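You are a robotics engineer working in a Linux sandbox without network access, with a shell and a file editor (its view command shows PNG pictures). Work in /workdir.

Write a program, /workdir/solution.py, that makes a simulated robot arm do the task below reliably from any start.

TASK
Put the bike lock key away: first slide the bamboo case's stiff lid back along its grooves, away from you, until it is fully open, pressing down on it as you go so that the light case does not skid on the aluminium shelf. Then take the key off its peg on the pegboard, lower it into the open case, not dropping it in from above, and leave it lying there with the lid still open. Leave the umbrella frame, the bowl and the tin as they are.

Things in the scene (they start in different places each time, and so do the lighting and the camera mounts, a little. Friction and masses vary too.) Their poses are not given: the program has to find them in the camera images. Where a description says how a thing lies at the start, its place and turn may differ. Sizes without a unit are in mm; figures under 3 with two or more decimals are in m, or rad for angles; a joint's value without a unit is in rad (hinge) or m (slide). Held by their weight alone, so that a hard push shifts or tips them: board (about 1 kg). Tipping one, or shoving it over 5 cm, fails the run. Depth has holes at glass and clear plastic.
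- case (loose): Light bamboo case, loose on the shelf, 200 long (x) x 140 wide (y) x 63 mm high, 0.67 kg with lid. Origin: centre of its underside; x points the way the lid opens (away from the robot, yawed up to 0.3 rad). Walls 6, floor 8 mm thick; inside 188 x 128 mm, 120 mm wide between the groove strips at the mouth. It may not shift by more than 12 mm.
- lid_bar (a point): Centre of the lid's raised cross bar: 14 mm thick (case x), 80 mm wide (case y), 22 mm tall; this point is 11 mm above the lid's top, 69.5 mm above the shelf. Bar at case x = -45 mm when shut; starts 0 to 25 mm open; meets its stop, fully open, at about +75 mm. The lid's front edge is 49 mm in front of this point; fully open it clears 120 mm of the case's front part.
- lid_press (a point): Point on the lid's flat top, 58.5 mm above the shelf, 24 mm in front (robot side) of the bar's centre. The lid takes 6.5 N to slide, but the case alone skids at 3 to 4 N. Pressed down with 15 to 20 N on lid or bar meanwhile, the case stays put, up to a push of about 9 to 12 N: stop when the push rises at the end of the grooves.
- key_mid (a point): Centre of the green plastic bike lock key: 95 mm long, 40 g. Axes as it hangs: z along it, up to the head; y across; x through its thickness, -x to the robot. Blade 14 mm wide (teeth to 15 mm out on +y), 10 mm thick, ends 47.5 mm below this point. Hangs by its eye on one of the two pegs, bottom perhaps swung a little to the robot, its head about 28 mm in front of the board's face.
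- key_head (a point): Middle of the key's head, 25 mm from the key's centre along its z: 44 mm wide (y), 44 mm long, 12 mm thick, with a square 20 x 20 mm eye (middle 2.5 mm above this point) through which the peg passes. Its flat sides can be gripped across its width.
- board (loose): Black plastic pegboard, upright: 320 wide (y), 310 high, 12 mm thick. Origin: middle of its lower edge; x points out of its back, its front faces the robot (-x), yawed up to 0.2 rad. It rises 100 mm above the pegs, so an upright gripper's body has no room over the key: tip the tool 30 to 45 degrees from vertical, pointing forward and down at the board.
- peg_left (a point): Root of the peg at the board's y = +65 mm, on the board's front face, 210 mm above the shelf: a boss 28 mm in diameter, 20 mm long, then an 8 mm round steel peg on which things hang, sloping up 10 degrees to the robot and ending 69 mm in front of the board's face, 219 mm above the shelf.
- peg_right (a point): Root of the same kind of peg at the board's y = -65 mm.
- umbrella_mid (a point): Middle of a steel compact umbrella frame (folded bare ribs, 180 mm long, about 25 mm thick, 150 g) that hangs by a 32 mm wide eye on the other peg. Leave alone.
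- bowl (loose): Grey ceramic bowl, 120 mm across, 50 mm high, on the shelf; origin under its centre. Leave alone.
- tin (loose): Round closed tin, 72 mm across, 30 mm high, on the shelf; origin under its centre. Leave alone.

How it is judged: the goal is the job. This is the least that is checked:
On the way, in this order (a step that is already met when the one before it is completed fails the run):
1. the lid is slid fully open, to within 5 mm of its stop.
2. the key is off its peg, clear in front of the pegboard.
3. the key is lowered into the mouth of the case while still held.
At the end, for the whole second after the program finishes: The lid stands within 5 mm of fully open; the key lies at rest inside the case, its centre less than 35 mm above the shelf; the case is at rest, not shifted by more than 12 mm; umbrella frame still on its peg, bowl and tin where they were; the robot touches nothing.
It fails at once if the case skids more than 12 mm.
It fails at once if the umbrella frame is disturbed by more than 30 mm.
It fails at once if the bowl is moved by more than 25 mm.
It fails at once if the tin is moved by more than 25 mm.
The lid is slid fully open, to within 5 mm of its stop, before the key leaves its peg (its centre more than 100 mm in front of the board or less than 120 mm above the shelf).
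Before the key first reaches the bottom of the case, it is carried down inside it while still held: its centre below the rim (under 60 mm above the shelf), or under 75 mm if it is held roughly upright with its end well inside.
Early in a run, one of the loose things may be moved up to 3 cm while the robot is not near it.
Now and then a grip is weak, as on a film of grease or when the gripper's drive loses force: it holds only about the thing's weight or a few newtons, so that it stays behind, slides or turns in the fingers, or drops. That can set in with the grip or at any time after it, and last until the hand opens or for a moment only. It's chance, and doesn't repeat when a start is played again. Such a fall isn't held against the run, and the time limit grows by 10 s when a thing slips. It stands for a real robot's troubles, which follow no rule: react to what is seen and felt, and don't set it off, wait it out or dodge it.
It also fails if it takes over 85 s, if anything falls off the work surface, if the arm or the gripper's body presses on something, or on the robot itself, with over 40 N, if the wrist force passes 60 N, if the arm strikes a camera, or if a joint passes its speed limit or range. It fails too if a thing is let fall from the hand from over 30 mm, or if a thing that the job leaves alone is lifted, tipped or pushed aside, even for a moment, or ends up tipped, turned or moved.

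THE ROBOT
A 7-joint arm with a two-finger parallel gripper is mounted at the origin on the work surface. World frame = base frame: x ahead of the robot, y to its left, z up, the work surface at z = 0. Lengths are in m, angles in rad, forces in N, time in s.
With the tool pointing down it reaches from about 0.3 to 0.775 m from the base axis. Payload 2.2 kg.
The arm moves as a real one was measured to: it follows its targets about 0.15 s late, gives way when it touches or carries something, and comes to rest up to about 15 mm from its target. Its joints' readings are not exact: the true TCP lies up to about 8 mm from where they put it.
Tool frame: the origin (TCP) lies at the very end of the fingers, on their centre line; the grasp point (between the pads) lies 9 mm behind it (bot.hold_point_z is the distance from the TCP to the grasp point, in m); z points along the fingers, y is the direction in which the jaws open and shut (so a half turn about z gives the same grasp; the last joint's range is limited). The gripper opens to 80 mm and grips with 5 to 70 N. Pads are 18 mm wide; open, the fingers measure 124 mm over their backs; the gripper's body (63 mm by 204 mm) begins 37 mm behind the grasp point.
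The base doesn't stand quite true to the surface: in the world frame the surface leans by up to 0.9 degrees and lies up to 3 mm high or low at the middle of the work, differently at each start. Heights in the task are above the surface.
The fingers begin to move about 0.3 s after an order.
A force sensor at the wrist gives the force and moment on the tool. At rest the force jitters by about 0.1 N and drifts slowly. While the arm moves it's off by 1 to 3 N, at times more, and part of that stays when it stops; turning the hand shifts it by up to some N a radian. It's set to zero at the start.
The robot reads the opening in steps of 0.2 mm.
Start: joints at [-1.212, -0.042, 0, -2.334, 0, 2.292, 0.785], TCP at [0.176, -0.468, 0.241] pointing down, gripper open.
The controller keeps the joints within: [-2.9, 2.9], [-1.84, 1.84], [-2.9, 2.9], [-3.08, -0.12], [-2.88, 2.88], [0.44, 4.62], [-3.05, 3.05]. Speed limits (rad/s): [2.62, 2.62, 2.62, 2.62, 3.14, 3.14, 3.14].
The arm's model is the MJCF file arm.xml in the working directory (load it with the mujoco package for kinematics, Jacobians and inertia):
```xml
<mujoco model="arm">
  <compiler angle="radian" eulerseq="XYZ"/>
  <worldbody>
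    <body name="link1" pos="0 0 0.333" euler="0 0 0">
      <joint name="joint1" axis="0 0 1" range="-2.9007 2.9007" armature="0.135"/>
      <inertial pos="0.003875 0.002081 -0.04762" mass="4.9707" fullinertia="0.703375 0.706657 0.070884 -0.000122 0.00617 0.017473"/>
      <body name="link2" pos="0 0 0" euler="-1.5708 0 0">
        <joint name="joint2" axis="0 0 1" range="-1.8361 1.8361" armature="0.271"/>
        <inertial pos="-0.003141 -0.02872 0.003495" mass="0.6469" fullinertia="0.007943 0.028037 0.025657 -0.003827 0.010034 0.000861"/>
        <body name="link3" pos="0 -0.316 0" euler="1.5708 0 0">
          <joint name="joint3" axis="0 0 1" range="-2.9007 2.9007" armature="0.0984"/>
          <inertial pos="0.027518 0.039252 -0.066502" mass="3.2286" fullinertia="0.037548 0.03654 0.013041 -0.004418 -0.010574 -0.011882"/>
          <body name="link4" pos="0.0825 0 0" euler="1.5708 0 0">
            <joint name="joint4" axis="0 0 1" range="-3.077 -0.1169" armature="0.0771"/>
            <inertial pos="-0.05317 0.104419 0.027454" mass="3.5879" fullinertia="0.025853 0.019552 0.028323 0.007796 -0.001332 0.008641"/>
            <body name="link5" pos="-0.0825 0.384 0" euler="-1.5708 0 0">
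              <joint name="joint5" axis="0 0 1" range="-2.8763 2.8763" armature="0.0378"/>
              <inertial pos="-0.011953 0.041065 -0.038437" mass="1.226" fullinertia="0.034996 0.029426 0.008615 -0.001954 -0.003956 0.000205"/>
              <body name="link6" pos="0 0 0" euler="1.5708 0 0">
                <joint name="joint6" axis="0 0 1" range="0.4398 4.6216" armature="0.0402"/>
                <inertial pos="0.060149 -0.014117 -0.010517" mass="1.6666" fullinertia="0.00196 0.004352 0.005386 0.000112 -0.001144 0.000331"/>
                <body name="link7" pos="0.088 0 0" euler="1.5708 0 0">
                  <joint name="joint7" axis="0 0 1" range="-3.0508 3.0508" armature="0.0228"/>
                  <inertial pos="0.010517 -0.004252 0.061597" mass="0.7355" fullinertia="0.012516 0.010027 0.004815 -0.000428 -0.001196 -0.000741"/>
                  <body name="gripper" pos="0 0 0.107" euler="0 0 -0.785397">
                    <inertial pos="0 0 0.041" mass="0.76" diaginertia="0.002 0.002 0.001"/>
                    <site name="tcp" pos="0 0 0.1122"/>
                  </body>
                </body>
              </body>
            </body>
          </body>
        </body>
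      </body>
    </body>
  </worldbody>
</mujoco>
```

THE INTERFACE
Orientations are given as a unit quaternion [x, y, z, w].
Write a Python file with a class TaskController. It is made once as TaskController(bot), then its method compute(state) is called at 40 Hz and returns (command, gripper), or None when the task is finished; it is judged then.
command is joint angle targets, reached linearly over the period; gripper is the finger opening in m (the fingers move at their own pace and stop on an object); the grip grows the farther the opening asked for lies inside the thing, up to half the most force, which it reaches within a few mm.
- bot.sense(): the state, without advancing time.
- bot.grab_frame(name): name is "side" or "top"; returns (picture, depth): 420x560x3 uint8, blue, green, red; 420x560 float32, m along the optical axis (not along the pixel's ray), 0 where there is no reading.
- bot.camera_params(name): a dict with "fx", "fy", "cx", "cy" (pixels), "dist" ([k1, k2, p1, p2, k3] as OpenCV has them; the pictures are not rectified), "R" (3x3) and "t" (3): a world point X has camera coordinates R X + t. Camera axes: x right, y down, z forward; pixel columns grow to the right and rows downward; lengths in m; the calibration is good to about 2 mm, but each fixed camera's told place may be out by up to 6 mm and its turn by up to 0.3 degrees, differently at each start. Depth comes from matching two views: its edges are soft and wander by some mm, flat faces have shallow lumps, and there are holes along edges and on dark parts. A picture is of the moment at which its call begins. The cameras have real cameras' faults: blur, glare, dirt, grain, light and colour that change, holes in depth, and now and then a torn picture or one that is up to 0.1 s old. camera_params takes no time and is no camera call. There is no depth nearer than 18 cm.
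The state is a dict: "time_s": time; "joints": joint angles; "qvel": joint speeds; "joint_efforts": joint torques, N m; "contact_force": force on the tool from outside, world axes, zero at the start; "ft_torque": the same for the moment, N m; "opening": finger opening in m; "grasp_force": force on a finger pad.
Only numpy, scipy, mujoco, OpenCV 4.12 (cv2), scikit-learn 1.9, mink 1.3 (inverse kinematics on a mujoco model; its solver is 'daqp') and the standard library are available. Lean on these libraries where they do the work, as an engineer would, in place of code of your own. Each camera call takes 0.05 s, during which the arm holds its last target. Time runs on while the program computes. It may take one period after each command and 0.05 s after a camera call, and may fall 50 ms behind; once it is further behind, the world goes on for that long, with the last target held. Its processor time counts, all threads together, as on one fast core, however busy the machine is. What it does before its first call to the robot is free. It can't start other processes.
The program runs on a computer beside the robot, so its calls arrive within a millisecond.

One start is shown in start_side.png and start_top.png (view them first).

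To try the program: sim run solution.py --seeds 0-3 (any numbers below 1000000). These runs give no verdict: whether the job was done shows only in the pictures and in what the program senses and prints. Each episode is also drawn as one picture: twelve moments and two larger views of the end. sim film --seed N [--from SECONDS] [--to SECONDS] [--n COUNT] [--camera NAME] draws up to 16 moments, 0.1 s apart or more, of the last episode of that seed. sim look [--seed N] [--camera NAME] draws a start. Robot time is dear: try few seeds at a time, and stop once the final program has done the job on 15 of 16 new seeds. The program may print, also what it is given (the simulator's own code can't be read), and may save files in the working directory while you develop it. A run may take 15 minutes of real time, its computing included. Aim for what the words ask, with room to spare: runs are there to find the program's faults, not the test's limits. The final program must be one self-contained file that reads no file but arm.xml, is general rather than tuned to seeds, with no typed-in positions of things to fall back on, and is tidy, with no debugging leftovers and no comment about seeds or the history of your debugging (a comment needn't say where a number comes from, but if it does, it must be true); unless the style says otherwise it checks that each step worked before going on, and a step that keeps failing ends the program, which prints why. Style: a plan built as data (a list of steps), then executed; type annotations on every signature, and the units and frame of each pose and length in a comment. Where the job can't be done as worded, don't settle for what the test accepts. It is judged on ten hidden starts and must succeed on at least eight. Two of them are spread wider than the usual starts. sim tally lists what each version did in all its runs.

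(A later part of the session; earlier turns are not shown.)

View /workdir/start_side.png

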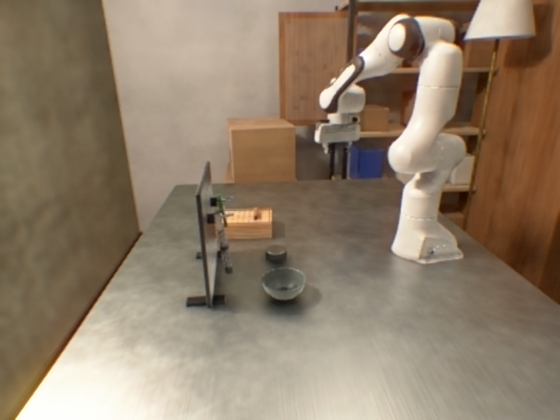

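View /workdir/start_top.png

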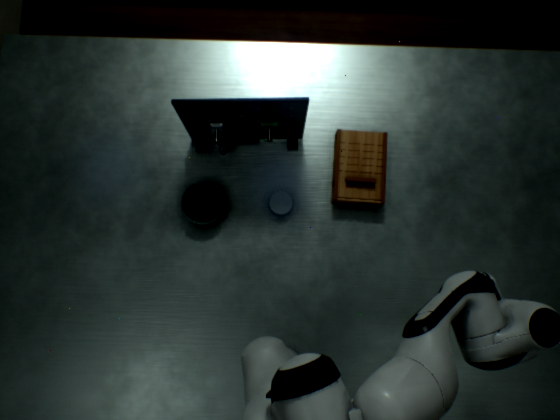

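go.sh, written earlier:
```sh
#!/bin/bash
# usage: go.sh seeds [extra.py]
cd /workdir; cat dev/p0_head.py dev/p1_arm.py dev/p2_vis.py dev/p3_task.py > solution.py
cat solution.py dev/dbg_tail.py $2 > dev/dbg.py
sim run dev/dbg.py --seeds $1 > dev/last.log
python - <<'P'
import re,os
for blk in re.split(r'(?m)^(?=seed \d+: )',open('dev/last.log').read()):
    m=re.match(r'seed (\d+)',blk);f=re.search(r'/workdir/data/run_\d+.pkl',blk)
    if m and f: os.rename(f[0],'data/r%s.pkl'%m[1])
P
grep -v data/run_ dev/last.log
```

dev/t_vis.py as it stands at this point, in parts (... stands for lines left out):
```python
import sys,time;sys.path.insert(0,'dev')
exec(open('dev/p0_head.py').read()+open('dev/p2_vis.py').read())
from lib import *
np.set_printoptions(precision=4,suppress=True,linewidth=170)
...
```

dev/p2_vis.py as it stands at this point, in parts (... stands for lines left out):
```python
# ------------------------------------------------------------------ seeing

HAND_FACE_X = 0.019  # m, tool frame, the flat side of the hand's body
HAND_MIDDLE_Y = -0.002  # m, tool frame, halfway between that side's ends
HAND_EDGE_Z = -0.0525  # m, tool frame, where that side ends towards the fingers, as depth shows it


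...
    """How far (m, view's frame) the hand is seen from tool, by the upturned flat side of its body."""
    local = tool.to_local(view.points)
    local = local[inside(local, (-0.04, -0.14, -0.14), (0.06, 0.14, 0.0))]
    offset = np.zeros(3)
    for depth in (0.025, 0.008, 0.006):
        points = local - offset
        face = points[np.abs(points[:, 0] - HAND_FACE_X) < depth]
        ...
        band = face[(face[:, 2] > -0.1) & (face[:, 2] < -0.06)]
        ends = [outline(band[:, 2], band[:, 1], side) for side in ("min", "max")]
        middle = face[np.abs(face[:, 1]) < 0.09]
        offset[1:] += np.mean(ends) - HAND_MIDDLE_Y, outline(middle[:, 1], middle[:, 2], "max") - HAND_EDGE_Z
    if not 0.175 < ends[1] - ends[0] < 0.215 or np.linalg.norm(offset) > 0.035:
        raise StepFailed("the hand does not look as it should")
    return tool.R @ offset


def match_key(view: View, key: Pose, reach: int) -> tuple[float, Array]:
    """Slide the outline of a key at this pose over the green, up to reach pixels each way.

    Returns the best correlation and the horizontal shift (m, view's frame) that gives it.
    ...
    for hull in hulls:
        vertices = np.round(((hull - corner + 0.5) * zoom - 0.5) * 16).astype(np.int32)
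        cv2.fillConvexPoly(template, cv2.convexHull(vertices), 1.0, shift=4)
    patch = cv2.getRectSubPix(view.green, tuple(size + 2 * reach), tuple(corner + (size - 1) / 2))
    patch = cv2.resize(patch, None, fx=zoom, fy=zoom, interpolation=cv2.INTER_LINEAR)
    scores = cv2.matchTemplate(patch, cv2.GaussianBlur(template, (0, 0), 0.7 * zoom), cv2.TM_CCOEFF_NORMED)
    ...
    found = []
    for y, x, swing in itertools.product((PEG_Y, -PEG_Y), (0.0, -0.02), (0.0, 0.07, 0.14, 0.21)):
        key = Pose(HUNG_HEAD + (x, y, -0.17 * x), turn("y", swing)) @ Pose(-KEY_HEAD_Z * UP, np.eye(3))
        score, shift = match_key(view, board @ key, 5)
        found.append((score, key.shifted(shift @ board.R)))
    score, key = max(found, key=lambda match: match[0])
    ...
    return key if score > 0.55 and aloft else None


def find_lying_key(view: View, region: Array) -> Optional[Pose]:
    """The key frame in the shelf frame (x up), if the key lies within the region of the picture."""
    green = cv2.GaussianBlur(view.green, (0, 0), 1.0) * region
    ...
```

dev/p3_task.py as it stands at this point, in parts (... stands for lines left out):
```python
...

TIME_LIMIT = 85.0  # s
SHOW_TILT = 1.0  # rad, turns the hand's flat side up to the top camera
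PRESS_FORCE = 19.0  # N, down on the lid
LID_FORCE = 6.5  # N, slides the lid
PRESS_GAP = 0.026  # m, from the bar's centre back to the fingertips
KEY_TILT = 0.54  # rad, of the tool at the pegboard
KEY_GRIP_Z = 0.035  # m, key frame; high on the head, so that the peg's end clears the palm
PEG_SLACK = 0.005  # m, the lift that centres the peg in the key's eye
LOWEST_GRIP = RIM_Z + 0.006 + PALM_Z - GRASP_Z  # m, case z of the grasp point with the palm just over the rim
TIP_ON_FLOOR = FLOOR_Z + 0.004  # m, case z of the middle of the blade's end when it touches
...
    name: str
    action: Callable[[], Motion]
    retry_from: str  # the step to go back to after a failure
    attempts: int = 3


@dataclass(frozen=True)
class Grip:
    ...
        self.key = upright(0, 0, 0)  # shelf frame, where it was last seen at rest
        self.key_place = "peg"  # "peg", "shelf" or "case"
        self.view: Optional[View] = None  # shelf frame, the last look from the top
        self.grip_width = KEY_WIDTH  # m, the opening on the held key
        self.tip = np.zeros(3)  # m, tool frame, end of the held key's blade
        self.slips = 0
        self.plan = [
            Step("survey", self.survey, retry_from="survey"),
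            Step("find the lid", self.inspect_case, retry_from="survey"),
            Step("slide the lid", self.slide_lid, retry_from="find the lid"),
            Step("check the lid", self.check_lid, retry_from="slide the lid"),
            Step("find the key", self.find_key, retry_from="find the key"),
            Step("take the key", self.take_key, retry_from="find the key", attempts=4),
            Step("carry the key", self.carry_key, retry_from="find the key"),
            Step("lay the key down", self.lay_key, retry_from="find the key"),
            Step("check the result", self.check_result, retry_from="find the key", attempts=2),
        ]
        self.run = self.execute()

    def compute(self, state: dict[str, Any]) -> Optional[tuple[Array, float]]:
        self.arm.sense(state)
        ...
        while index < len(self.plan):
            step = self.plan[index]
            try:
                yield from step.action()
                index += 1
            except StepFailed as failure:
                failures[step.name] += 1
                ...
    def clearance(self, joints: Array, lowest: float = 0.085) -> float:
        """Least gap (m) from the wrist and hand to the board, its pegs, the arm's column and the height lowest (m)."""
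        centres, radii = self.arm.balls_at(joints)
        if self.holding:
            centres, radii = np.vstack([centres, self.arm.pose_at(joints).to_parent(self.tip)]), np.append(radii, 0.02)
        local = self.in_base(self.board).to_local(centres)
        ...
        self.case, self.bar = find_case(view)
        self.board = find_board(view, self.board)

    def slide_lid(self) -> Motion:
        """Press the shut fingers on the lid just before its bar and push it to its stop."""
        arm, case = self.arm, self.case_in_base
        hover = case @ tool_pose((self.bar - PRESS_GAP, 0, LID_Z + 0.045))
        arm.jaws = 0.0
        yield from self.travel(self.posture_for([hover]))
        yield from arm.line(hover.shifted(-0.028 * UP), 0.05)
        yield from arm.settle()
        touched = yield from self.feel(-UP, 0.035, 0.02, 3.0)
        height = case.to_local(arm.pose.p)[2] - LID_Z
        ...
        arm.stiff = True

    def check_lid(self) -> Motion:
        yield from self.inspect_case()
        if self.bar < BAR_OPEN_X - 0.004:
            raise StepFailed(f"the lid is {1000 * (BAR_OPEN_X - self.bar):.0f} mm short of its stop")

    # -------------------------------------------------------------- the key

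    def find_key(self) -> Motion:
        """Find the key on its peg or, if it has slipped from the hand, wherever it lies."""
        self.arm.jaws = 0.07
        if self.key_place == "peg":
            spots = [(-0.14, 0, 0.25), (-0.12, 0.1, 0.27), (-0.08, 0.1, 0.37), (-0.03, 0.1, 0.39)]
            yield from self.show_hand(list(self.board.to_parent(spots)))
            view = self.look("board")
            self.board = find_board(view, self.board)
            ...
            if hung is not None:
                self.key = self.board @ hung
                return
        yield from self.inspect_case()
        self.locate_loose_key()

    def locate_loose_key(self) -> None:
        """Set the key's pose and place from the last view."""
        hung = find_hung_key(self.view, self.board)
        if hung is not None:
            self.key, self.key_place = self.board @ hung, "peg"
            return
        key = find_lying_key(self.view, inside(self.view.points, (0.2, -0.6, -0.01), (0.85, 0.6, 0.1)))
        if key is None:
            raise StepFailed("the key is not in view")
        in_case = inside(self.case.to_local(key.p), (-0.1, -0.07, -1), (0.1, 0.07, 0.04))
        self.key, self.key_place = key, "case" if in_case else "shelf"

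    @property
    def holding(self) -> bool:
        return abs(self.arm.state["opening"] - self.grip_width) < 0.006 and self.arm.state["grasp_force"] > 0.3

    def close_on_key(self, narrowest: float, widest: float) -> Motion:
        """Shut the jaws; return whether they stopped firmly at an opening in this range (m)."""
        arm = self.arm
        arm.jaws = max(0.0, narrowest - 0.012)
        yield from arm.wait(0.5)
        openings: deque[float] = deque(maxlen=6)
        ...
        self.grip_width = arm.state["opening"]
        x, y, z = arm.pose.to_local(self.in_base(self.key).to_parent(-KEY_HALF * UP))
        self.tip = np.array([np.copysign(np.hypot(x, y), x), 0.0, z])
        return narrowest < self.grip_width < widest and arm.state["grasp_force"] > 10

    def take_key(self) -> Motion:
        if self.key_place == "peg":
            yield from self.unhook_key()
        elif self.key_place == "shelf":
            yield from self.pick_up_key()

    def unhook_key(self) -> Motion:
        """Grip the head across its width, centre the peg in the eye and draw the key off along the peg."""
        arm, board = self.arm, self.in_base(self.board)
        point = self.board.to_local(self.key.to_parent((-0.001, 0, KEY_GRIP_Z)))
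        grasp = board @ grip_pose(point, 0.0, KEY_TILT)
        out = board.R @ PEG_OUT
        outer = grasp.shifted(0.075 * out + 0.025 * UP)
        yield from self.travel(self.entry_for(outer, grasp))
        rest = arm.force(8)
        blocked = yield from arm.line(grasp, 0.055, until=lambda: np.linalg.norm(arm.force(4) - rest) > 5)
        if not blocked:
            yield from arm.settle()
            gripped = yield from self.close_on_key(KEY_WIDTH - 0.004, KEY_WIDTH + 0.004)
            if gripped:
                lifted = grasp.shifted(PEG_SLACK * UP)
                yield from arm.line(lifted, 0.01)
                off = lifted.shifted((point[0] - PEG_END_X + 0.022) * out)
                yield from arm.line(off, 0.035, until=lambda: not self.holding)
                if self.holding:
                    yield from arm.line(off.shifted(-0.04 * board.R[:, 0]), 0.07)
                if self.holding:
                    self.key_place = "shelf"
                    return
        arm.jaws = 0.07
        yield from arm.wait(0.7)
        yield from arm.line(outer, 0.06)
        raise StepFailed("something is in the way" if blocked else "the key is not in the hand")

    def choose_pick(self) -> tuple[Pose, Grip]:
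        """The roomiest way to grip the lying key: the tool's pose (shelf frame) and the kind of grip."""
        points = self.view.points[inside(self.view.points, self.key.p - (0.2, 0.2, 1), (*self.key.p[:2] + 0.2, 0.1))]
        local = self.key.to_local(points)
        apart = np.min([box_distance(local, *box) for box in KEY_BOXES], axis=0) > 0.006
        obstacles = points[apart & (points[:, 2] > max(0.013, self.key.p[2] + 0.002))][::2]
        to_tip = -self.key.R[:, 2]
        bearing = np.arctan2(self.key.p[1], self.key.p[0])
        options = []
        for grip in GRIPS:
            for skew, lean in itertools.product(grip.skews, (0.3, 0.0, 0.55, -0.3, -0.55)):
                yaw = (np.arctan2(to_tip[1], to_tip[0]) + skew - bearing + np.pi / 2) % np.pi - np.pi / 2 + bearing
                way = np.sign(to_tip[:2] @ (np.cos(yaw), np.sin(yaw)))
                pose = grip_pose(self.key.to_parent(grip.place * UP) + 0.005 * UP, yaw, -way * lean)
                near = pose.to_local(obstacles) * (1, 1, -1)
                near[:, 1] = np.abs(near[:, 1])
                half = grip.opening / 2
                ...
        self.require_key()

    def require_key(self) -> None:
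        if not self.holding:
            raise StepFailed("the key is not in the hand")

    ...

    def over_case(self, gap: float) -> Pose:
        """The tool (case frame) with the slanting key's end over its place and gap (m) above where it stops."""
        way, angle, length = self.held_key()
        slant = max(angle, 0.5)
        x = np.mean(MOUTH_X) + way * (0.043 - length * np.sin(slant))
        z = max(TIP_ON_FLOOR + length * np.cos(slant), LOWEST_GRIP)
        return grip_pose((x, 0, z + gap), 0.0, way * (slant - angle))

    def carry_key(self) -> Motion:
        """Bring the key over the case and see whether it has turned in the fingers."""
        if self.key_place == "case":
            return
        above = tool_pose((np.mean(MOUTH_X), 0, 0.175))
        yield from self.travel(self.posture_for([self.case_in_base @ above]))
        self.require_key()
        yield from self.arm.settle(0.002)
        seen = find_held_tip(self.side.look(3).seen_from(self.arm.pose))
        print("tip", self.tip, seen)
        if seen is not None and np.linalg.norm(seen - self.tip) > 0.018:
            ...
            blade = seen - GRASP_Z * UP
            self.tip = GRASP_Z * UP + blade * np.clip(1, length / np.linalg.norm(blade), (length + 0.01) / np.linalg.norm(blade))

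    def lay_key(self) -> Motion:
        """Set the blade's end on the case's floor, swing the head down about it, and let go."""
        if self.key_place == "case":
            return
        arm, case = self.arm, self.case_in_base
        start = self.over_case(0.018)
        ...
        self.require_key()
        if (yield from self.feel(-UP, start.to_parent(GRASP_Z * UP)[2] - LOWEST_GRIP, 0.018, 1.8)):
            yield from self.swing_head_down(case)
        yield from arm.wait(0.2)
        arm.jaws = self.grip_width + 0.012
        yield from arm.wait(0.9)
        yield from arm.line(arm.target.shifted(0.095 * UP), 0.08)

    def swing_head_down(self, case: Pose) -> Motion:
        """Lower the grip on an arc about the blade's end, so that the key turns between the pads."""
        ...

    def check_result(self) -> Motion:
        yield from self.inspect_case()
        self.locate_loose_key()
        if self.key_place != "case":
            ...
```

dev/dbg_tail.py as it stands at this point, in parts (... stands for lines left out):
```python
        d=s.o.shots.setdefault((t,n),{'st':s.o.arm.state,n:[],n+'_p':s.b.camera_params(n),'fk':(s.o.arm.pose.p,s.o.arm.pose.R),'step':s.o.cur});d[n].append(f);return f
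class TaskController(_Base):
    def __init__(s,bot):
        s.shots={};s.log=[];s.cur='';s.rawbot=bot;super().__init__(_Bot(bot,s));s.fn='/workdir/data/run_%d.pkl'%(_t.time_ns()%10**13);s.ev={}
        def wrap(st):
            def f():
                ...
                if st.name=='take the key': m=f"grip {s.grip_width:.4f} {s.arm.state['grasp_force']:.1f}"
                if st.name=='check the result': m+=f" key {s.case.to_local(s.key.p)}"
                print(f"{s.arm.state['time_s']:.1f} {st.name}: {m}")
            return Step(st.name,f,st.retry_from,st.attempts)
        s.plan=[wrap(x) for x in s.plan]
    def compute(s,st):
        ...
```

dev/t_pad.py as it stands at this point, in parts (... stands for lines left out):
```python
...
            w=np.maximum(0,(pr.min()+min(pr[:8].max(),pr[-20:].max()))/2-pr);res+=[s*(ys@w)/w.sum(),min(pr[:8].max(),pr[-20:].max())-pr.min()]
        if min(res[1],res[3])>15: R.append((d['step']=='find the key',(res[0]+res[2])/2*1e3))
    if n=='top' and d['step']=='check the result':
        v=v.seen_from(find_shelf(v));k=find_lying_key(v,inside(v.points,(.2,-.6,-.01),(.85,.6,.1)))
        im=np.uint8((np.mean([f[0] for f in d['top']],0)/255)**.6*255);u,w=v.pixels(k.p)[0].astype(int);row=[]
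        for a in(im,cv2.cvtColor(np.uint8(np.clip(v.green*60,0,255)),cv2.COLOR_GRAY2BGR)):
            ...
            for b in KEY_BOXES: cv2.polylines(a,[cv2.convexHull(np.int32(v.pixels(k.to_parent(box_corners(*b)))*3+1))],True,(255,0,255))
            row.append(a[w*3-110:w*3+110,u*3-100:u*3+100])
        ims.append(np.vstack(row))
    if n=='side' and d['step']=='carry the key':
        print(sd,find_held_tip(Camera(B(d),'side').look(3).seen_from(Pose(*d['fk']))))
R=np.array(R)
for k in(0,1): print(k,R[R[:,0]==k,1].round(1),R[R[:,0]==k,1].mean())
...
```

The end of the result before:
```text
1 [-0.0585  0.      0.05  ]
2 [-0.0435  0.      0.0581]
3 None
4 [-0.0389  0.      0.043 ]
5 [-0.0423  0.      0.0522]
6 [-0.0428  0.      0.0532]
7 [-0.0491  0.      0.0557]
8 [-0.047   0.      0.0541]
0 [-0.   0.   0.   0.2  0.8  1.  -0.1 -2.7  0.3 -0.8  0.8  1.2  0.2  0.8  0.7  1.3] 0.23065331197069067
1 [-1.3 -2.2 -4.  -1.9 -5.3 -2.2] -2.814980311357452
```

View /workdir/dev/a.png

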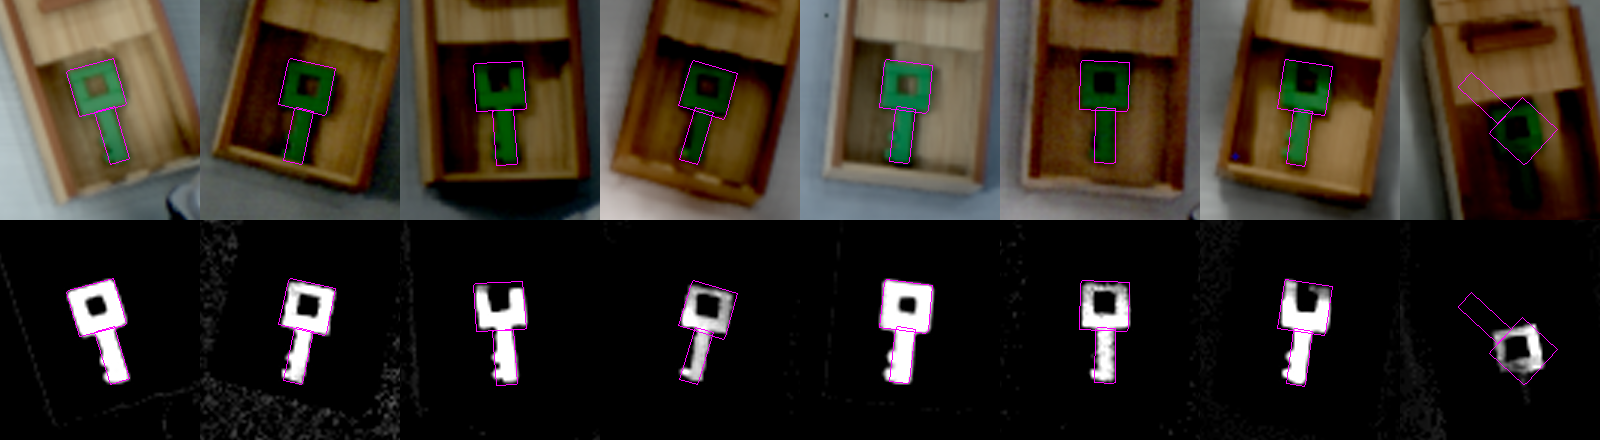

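```bash
cd /workdir; python - <<'E'
s=open('dev/p2_vis.py').read()
s=s.replace("HAND_MIDDLE_Y = -0.002  # m, tool frame, halfway between that side's ends\n","")
s=s.replace("    offset = np.zeros(3)\n    for depth","    eye = tool.to_local(view.camera.p)\n    parallax = HAND_FACE_X * eye[1] / np.linalg.norm(eye)  # the body's thickness shifts its outline\n    offset = np.zeros(3)\n    for depth").replace("- HAND_MIDDLE_Y","- parallax")
s=s.replace("def match_key(view: View, key: Pose, reach: int)","def match_key(view: View, evidence: Array, key: Pose, reach: int)").replace("over the green, up","over the evidence picture, up").replace("cv2.getRectSubPix(view.green,","cv2.getRectSubPix(evidence,").replace("match_key(view, board @ key, 5)","match_key(view, view.green, board @ key, 5)")
a=s.index("def find_lying_key")
s=s[:a]+'''def find_lying_key(view: View) -> Optional[Pose]:
    """The key frame (x up) in the shelf frame, if the key lies low somewhere within reach."""
    green = cv2.GaussianBlur(view.green, (0, 0), 1.0) * inside(view.points, (0.2, -0.6, -0.01), (0.85, 0.6, 0.11))
    peak = cv2.GaussianBlur(green, (0, 0), 2.0).max()
    for blob in blobs(green > max(0.5 * peak, 0.35), 50)[:1]:
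        points = view.points[blob]
        height = float(np.percentile(points[:, 2], 60))
        centre = view.on_plane(blob, 2, height).mean(axis=0)
        evidence, gradient = np.minimum(green / peak, 1), np.zeros(2)
        if height < 0.016:  # flat on the shelf: its height shows it even in deep shadow
            relief = np.nan_to_num(view.points[..., 2]) / 0.01
            evidence = evidence + 0.6 * np.clip(relief, 0, 1) * (relief < 1.8)
        else:
            gradient = np.linalg.lstsq(points[:, :2] - points[:, :2].mean(axis=0), points[:, 2] - height)[0]
        found = []
        for yaw in np.arange(0, 2 * np.pi, 0.1):
            rise = np.arctan(gradient @ (np.cos(yaw), np.sin(yaw)))
            axes = turn("z", yaw + np.pi) @ turn("y", rise - np.pi / 2)
            key = Pose(np.append(centre[:2], max(height - 0.005, 0.006)) - 0.014 * axes[:, 2], axes)
            score, shift = match_key(view, evidence.astype(np.float32), key, 7)
            found.append((score, key.shifted(shift)))
        score, key = max(found, key=lambda match: match[0])
        return key if score > 0.45 else None
    return None


def find_held_blade(view: View) -> Optional[float]:
    """The held blade's angle (rad) from tool z towards tool x, in a side view given in the tool frame."""
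    near = inside(view.points, (-0.11, -0.05, -0.03), (0.11, 0.05, 0.1))
    green = cv2.GaussianBlur(view.green, (0, 0), 0.8) * cv2.dilate(near.astype(np.uint8), np.ones((5, 5)))
    mask = green > max(0.3 * green.max(), 0.35)
    points = view.on_plane(mask, 1, 0.0) - GRASP_Z * UP
    reach = np.linalg.norm(points, axis=1)
    blade = points[(reach > 0.05) & (reach < 0.1)]
    return float(np.median(np.arctan2(blade[:, 0], blade[:, 2]))) if len(blade) > 8 else None


def changed_pixels(before: View, after: View, case: Pose) -> int:
    """How many pixels of the case and its surroundings changed depth. case: in the views' frame."""
    zone = [inside(case.to_local(view.points), (-0.14, -0.11, 0.025), (0.2, 0.11, RIM_Z)) for view in (before, after)]
    changed = (zone[0] | zone[1]) & (np.linalg.norm(after.points - before.points, axis=2) > 0.02)
    return int(cv2.morphologyEx(changed.astype(np.uint8), cv2.MORPH_OPEN, np.ones((2, 2))).sum())


'''
open('dev/p2_vis.py','w').write(s)

s=open('dev/p3_task.py').read()
s=s.replace('''    attempts: int = 3
''','''    attempts: int = 3
    skip_if: Callable[[], bool] = bool
''')
a=s.index("        self.slips = 0");b=s.index("        self.run = ")
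s=s[:a]+'''        self.plan = [
            Step("survey", self.survey, retry_from="survey"),
            Step("find the lid", self.find_lid, retry_from="survey"),
            Step("slide the lid", self.slide_lid, retry_from="find the lid", attempts=4),
            Step("check the lid", self.check_lid, retry_from="find the lid"),
            Step("find the key", self.find_key, retry_from="find the key", skip_if=self.holding),
            Step("take the key", self.take_key, retry_from="find the key", attempts=4,
                 skip_if=lambda: self.holding() or self.key_place == "case"),
            Step("carry the key", self.carry_key, retry_from="find the key", skip_if=lambda: self.key_place == "case"),
            Step("lay the key down", self.lay_key, retry_from="find the key", skip_if=lambda: self.key_place == "case"),
            Step("check the result", self.check_result, retry_from="find the key", attempts=2),
        ]
'''+s[b:]
s=s.replace("                yield from step.action()\n","                if not step.skip_if():\n                    yield from step.action()\n")
s=s.replace("        self.grip_width = KEY_WIDTH  # m, the opening on the held key\n","        self.side_view: Optional[View] = None  # base frame, taken with the lid's last measurement\n        self.grip_width = 0.0  # m, the opening at which the jaws met the key\n")
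s=s.replace('''    @property
    def holding(self) -> bool:
        return abs(self.arm.state["opening"] - self.grip_width) < 0.006 and self.arm.state["grasp_force"] > 0.3
''','''    def holding(self) -> bool:
        """Whether the jaws were shut on the key and something still keeps them apart."""
        return self.arm.jaws < self.grip_width and self.arm.state["opening"] > self.arm.jaws + 0.005

    def gripping_firmly(self) -> bool:
        return self.holding() and self.arm.state["grasp_force"] > 10
''')
s=s.replace("if self.holding:","if self.holding():").replace("if not self.holding:","if not self.holding():")
s=s.replace('''< widest and arm.state["grasp_force"] > 10''','''< widest and self.gripping_firmly()''')
s=s.replace('''    def slide_lid(self)''','''    def find_lid(self) -> Motion:
        yield from self.inspect_case()
        self.side_view = self.side.look(3)

    def slide_lid(self)''')
s=s.replace('''        yield from arm.line(hover.shifted(-0.028 * UP), 0.05)
''','''        yield from arm.wait(0.2)
        if changed_pixels(self.side_view, self.side.look(3), case) > MOVED_PIXELS:
            raise StepFailed("the case has moved since it was measured")
        yield from arm.line(hover.shifted(-0.028 * UP), 0.05)
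''')
s=s.replace("PRESS_FORCE = 19.0","MOVED_PIXELS = 60  # so many changed pixels in the side view mean that the case has moved\nPRESS_FORCE = 19.0")
s=s.replace('''        yield from self.inspect_case()
        self.locate_loose_key()

    def locate_loose_key(self) -> None:
        """Set the key's pose and place from the last view."""
        hung = find_hung_key(self.view, self.board)
        if hung is not None:
            self.key, self.key_place = self.board @ hung, "peg"
            return
        key = find_lying_key(self.view, inside(self.view.points, (0.2, -0.6, -0.01), (0.85, 0.6, 0.1)))
        if key is None:
            raise''','''        yield from self.inspect_case()
        self.locate_key()

    def locate_key(self) -> None:
        """Set the key's pose and place from the last view."""
        hung = find_hung_key(self.view, self.board)
        if hung is not None:
            self.key, self.key_place = self.board @ hung, "peg"
            return
        key = find_lying_key(self.view)
        if key is None:
            raise''').replace("self.locate_loose_key()","self.locate_key()")
a=s.index("    def take_key(");b=s.index("    def choose_pick")
s=s[:a]+'''    def take_key(self) -> Motion:
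        yield from self.unhook_key() if self.key_place == "peg" else self.pick_up_key()

    def unhook_key(self) -> Motion:
        """Grip the head across its width, centre the peg in the eye and draw the key off along the peg."""
        arm, board = self.arm, self.in_base(self.board)
        point = self.board.to_local(self.key.to_parent((-0.002, 0, KEY_GRIP_Z)))
        grasp = board @ grip_pose(point, 0.0, KEY_TILT)
        outer = grasp.shifted(0.075 * board.R @ PEG_OUT + 0.025 * UP)
        yield from self.travel(self.entry_for(outer, grasp))
        rest = arm.force(8)
        blocked = yield from arm.line(grasp, 0.055, until=lambda: np.linalg.norm(arm.force(4) - rest) > 5)
        if not blocked:
            yield from arm.settle()
            rest = arm.force(8)
            if (yield from self.close_on_key(KEY_WIDTH - 0.004, KEY_WIDTH + 0.004)):
                if (yield from self.draw_off(board, point[0] - PEG_END_X, rest)):
                    self.key_place = "shelf"
                    return
        arm.jaws = 0.07
        yield from arm.wait(0.7)
        yield from arm.line(outer, 0.06)
        raise StepFailed("something is in the way" if blocked else "the grip on the key did not hold")

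    def draw_off(self, board: Pose, peg_left: float, rest: Array) -> Motion:
        """Draw the key along the rest of its peg (m), giving way to it sideways; return whether it came.

        board: base frame. rest: the wrist force (N, base frame) before the grip.
        """
        arm = self.arm
        start, out = arm.target, board.R @ PEG_OUT
        length = peg_left + 0.02
        give = np.zeros(3)  # m, board frame
        for time in np.arange(0, 2.4, DT):
            felt = (arm.force(5) - rest) @ board.R + KEY_WEIGHT * UP
            excess = felt - np.clip(felt, -0.6, 0.6)
            give = np.clip(give + DT * excess * (0, 0.012, 0.005), -0.004, 0.004)
            gone = length * (0.1 * min(time / 0.6, 1.0) + 0.9 * smooth(np.clip((time - 0.4) / 2.0, 0, 1)))
            arm.aim(start.shifted(gone * out + PEG_SLACK * smooth(min(time / 0.6, 1.0)) * UP + board.R @ give))
            yield
            if not self.holding():
                return False
            if not self.gripping_firmly() and gone < peg_left - 0.012:  # still safe to hang it back
                yield from arm.line(start, 0.03, until=lambda: not self.holding())
                return False
        yield from arm.line(arm.target.shifted(-0.04 * board.R[:, 0]), 0.06)
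        return self.holding()

'''+s[b:]
s=s.replace("PEG_SLACK = ","KEY_WEIGHT = 0.4  # N\nPEG_SLACK = ")
s=s.replace('''        if self.key_place == "case":
            return
''','')
a=s.index("        seen = find_held_tip");b=s.index("    def lay_key")
s=s[:a]+'''        way, angle, length = self.held_key()
        seen = find_held_blade(self.side.look(3).seen_from(self.arm.pose))
        print("blade", way * angle, seen)
        if seen is not None and abs(seen - way * angle) > 0.2:
            self.tip = GRASP_Z * UP + length * np.array([np.sin(seen), 0.0, np.cos(seen)])

'''+s[b:]
open('dev/p3_task.py','w').write(s)
s=open('dev/dbg_tail.py').read()
s=s.replace("st.retry_from,st.attempts)","st.retry_from,st.attempts,st.skip_if)")
s+='''_cp=changed_pixels
def changed_pixels(*a):
    n=_cp(*a);print('changed',n);return n
'''
open('dev/dbg_tail.py','w').write(s)
s=open('dev/t_pad.py').read()
s=s.replace("find_lying_key(v,inside(v.points,(.2,-.6,-.01),(.85,.6,.1)))","find_lying_key(v)").replace("find_held_tip","find_held_blade")
open('dev/t_pad.py','w').write(s)
E
time python dev/t_pad.py
cat > dev/inj_drop.py <<'E'
import os as _o
_k=len([f for f in _o.listdir('/workdir/data') if f.startswith('run_')])
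def _inject(s,st,r):
    t=st['time_s']
    if not hasattr(s,'t_inj') and s.holding():
        x=s.in_base(s.board).to_local(s.arm.pose.p)[0]
        if (s.cur=='take the key' and x<-.07 and _k%2==0) or (s.cur=='carry the key' and t>s.ev[s.cur]+.5): s.t_inj=t;print('INJECT',t)
    if hasattr(s,'t_inj') and t<s.t_inj+.3: return r[0],.052
    return r
E
dev/go.sh 9-12 dev/inj_drop.py
```

```text
1 -0.7299702954373255
2 -0.5247455211865192
3 -0.7289549544464025
4 -0.6763867316214867
5 -0.6711211673297033
6 -0.6884070202673884
7 -0.6840915693282092
8 -0.643589996335939
0 [-0.3 -0.1 -0.  -0.3  0.2  0.9  0.1 -2.3  0.2 -1.   0.4  1.  -0.2  1.1 -0.   0.9] 0.027093042453768645
1 [ 1.3  1.4 -0.3  0.4 -2.1  0.4] 0.18792522804024614
seed 9: stopped at 34.37 s: the program stopped with an error, or used up its computing time (34.37 s, 1.47 s of it while the program computed)
  peaks (forces smoothed over 0.04 s; joint_speed as a share of its limit): {'wrist_N': 21.76, 'joint_speed': 0.56}
  printed:
    Traceback (most recent call last):
      File "/workdir/dev/dbg.py", line 1086, in compute
        _p.dump((s.log,s.shots,dict(case=(s.case_in_base.p,s.case_in_base.R),board=(s.in_base(s.board).p,s.in_base(s.board).R))),open(s.fn,'wb'));print(s.fn)
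        ~~~~~~~^^^^^^^^^^^^^^^^^^^^^^^^^^^^^^^^^^^^^^^^^^^^^^^^^^^^^^^^^^^^^^^^^^^^^^^^^^^^^^^^^^^^^^^^^^^^^^^^^^^^^^^^^^^^^^^^^^^^^^^^^^^^^^^^^^
    OSError: [Errno 27] File too large
    0.1 survey: case [ 0.4864 -0.1187] 0.160 bar -0.0247 board [0.6231 0.2859] -0.19 err [0. 0. 0.]
    2.6 find the lid: case [ 0.4871 -0.1188] 0.165 bar -0.0249 board [0.6235 0.2865] -0.20 err [-1.8304  1.2523 -0.7774]
    changed 6
    12.6 slide the lid: lid felt-seen 0.8
    14.6 check the lid: case [ 0.4872 -0.1194] 0.164 bar 0.0798 board [0.6237 0.2867] -0.20 err [-2.0273  1.8464  0.0972]
    17.4 find the key: peg head [-0.0284 -0.0625  0.203 ] board [0.6236 0.2869] err [ 4.5749 -2.8508 -3.2545]
    INJECT 23.7583
    26.3 s: 'take the key' failed: the grip on the key did not hold
    30.8 find the key: shelf head [-0.0249 -0.0543  0.006 ] board [0.6239 0.2868] err [ 3.8293 -3.2016 -1.9911]
    30.8 s: 'take the key' failed: there is no room to grip the key where it lies
    32.5 find the key: shelf head [-0.0261 -0.0532  0.006 ] board [0.624  0.2865] err [ 3.8293 -3.2016 -1.9911]
    32.5 s: 'take the key' failed: there is no room to grip the key where it lies
    34.1 find the key: shelf head [-0.0249 -0.0548  0.006 ] board [0.624  0.2872] err [ 3.8293 -3.2016 -1.9911]
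    34.1 s: 'take the key' failed: there is no room to grip the key where it lies
    Giving up: 'take the key' failed 4 times.
seed 10: stopped at 41.27 s: the program stopped with an error, or used up its computing time (41.27 s, 1.07 s of it while the program computed)
  peaks (forces smoothed over 0.04 s; joint_speed as a share of its limit): {'wrist_N': 21.99, 'joint_speed': 0.55}
  printed:
    Traceback (most recent call last):
      File "/workdir/dev/dbg.py", line 1086, in compute
        _p.dump((s.log,s.shots,dict(case=(s.case_in_base.p,s.case_in_base.R),board=(s.in_base(s.board).p,s.in_base(s.board).R))),open(s.fn,'wb'));print(s.fn)
        ~~~~~~~^^^^^^^^^^^^^^^^^^^^^^^^^^^^^^^^^^^^^^^^^^^^^^^^^^^^^^^^^^^^^^^^^^^^^^^^^^^^^^^^^^^^^^^^^^^^^^^^^^^^^^^^^^^^^^^^^^^^^^^^^^^^^^^^^^
    OSError: [Errno 27] File too large
    0.0 survey: case [ 0.4934 -0.301 ] -0.183 bar -0.0304 board [0.6139 0.2094] -0.03 err [0. 0. 0.]
    2.4 find the lid: case [ 0.4936 -0.3002] -0.192 bar -0.0300 board [0.6133 0.2094] -0.03 err [-8.7254  1.5792 -9.7563]
    changed 0
    13.6 slide the lid: lid felt-seen 2.7
    15.7 check the lid: case [ 0.4934 -0.3024] -0.209 bar 0.0797 board [0.6132 0.209 ] -0.04 err [ -7.9999   1.4729 -10.0297]
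    18.9 find the key: peg head [-0.0298 -0.0651  0.203 ] board [0.6135 0.209 ] err [-0.6812 -4.3045 -9.5521]
    25.4 s: 'take the key' failed: the grip on the key did not hold
    26.7 find the key: peg head [-0.0289 -0.0651  0.203 ] board [0.6134 0.2094] err [-0.4121 -4.4673 -8.707 ]
    INJECT 32.5
    35.0 s: 'take the key' failed: the grip on the key did not hold
    39.5 find the key: shelf head [-0.0336 -0.0674  0.006 ] board [0.6132 0.2095] err [-0.3437 -5.4238 -8.6027]
    39.5 s: 'take the key' failed: there is no room to grip the key where it lies
    41.0 find the key: shelf head [-0.0336 -0.0671  0.006 ] board [0.6134 0.209 ] err [-0.3437 -5.4238 -8.6027]
    41.0 s: 'take the key' failed: there is no room to grip the key where it lies
    Giving up: 'take the key' failed 4 times.
seed 11: stopped at 33.71 s: the program stopped with an error, or used up its computing time (33.71 s, 1.31 s of it while the program computed)
  peaks (forces smoothed over 0.04 s; joint_speed as a share of its limit): {'wrist_N': 22.41, 'joint_speed': 0.56}
  printed:
    Traceback (most recent call last):
      File "/workdir/dev/dbg.py", line 1086, in compute
        _p.dump((s.log,s.shots,dict(case=(s.case_in_base.p,s.case_in_base.R),board=(s.in_base(s.board).p,s.in_base(s.board).R))),open(s.fn,'wb'));print(s.fn)
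        ~~~~~~~^^^^^^^^^^^^^^^^^^^^^^^^^^^^^^^^^^^^^^^^^^^^^^^^^^^^^^^^^^^^^^^^^^^^^^^^^^^^^^^^^^^^^^^^^^^^^^^^^^^^^^^^^^^^^^^^^^^^^^^^^^^^^^^^^^
    OSError: [Errno 27] File too large
    0.0 survey: case [ 0.5461 -0.282 ] -0.293 bar -0.0436 board [0.6331 0.1492] 0.18 err [0. 0. 0.]
    2.4 find the lid: case [ 0.5459 -0.2823] -0.297 bar -0.0433 board [0.633  0.1506] 0.18 err [-13.3049   0.7405  -3.8291]
    changed 0
    13.3 slide the lid: lid felt-seen 2.4
    15.4 check the lid: case [ 0.5448 -0.2843] -0.289 bar 0.0824 board [0.6333 0.1501] 0.17 err [-12.2358  -0.0202  -5.5866]
    18.1 find the key: peg head [-0.0271 -0.0652  0.203 ] board [0.633  0.1499] err [-9.5105 -7.577  -6.8711]
    INJECT 23.7583
    26.3 s: 'take the key' failed: the grip on the key did not hold
    30.3 find the key: shelf head [-0.0289 -0.0615  0.006 ] board [0.6328 0.1495] err [-11.2473  -7.8167  -5.6299]
    30.3 s: 'take the key' failed: there is no room to grip the key where it lies
    31.8 find the key: shelf head [-0.0308 -0.0619  0.006 ] board [0.6331 0.1503] err [-11.2473  -7.8167  -5.6299]
    31.8 s: 'take the key' failed: there is no room to grip the key where it lies
    33.5 find the key: shelf head [-0.0289 -0.0626  0.0068] board [0.6332 0.1499] err [-11.2473  -7.8167  -5.6299]
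    33.5 s: 'take the key' failed: there is no room to grip the key where it lies
    Giving up: 'take the key' failed 4 times.
seed 12: stopped at 34.42 s: the program stopped with an error, or used up its computing time (34.42 s, 1.22 s of it while the program computed)
  peaks (forces smoothed over 0.04 s; joint_speed as a share of its limit): {'wrist_N': 22.57, 'joint_speed': 0.55}
  printed:
    Traceback (most recent call last):
      File "/workdir/dev/dbg.py", line 1086, in compute
        _p.dump((s.log,s.shots,dict(case=(s.case_in_base.p,s.case_in_base.R),board=(s.in_base(s.board).p,s.in_base(s.board).R))),open(s.fn,'wb'));print(s.fn)
        ~~~~~~~^^^^^^^^^^^^^^^^^^^^^^^^^^^^^^^^^^^^^^^^^^^^^^^^^^^^^^^^^^^^^^^^^^^^^^^^^^^^^^^^^^^^^^^^^^^^^^^^^^^^^^^^^^^^^^^^^^^^^^^^^^^^^^^^^^
    OSError: [Errno 27] File too large
    0.1 survey: case [ 0.4712 -0.2284] -0.203 bar -0.0356 board [0.5236 0.1632] 0.14 err [0. 0. 0.]
    2.7 find the lid: case [ 0.4712 -0.229 ] -0.206 bar -0.0362 board [0.5233 0.1629] 0.15 err [-5.6103  5.5529 -6.1722]
    changed 0
    13.7 slide the lid: lid felt-seen -0.1
    15.7 check the lid: case [ 0.4707 -0.2296] -0.196 bar 0.0770 board [0.5234 0.1624] 0.15 err [-4.2092  5.5438 -7.0993]
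    18.8 find the key: peg head [-0.0293 -0.0682  0.203 ] board [0.5236 0.1636] err [-1.6044 -2.5323 -4.9646]
    INJECT 24.4333
    27.0 s: 'take the key' failed: the grip on the key did not hold
    31.2 find the key: shelf head [-0.0382 -0.0483  0.021 ] board [0.5235 0.1636] err [ 0.2414 -1.5227 -6.3537]
    31.2 s: 'take the key' failed: there is no room to grip the key where it lies
    32.7 find the key: shelf head [-0.0409 -0.0505  0.0203] board [0.5235 0.1634] err [ 0.2414 -1.5227 -6.3537]
    32.7 s: 'take the key' failed: there is no room to grip the key where it lies
    34.2 find the key: shelf head [-0.0409 -0.0517  0.0215] board [0.5231 0.1641] err [ 0.2414 -1.5227 -6.3537]
    34.2 s: 'take the key' failed: there is no room to grip the key where it lies
    Giving up: 'take the key' failed 4 times.
seed 9 drawn, picture: /workdir/pics/film_32_9.png
seed 10 drawn, picture: /workdir/pics/film_32_10.png
seed 11 drawn, picture: /workdir/pics/film_32_11.png
seed 12 drawn, picture: /workdir/pics/film_32_12.png
4 run

real	0m6.485s
user	0m6.269s
sys	0m0.506s
```

View /workdir/pics/film_32_12.png

```bash
cd /workdir; ls -la data | grep run_; rm data/run_*; python - <<'E'
import cv2,numpy as np
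I=[cv2.imread(f'pics/film_32_{i}.png')[675:] for i in(9,10,11,12)]
cv2.imwrite('dev/b.png',np.vstack([np.hstack([cv2.resize(a[100:300,80:330],None,fx=1.8,fy=1.8) for a in I]),np.hstack([cv2.resize(a[160:360,750:1000],None,fx=1.8,fy=1.8) for a in I])]))
E
```

View /workdir/dev/b.png

View /workdir/dev/a.png

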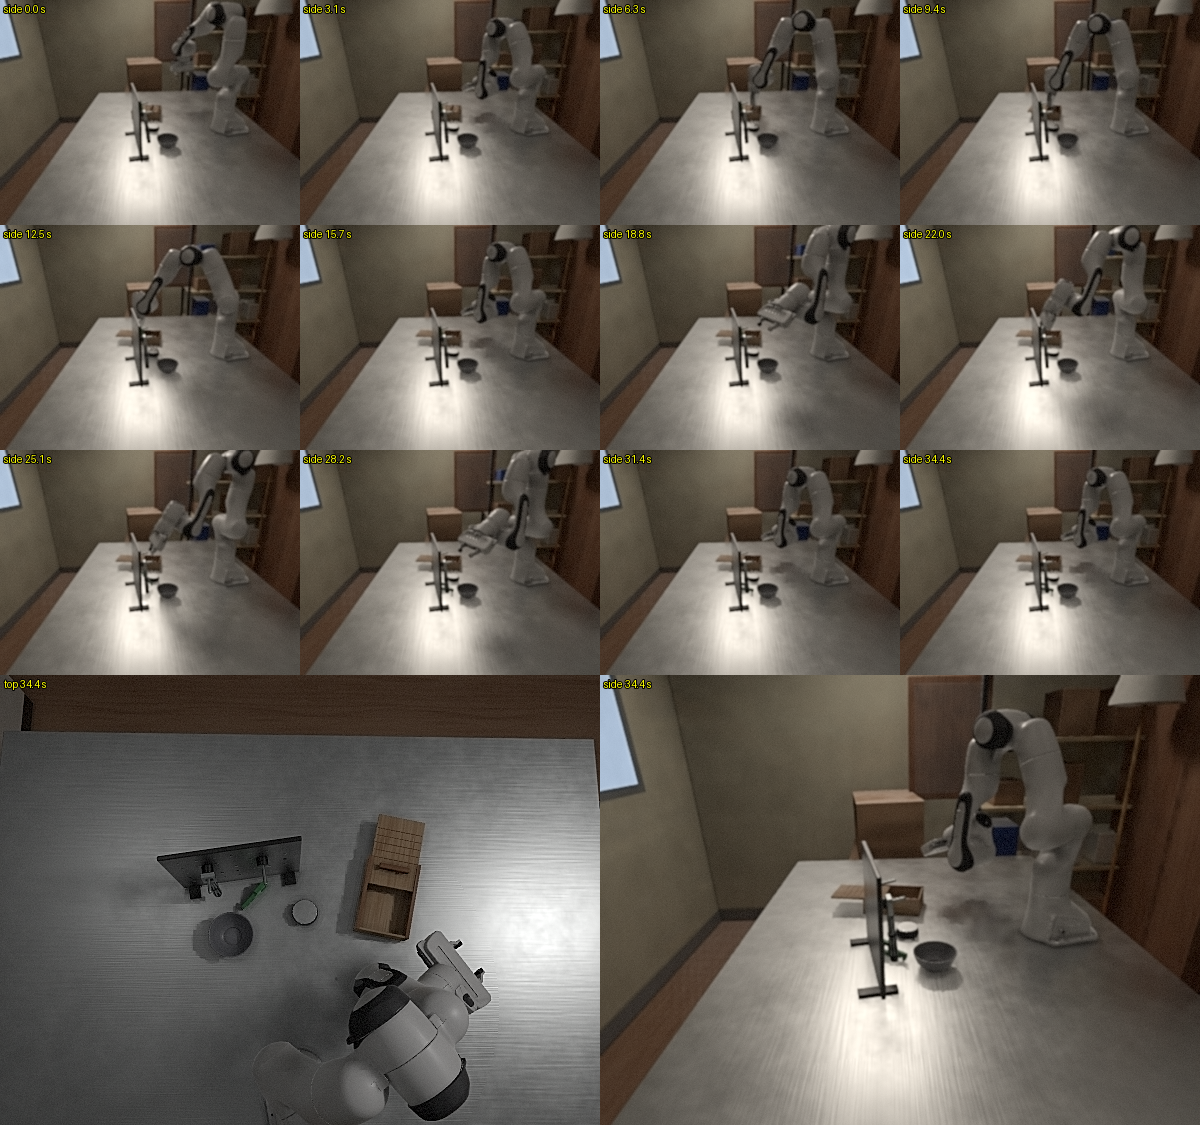

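```text
-rw-r--r-- 1 agent agent 67108864 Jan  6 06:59 run_8692035900469.pkl
-rw-r--r-- 1 agent agent 67108864 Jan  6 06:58 run_8692039111548.pkl
-rw-r--r-- 1 agent agent 67108864 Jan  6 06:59 run_8692963319852.pkl
-rw-r--r-- 1 agent agent 67108864 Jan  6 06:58 run_8693057959759.pkl
```

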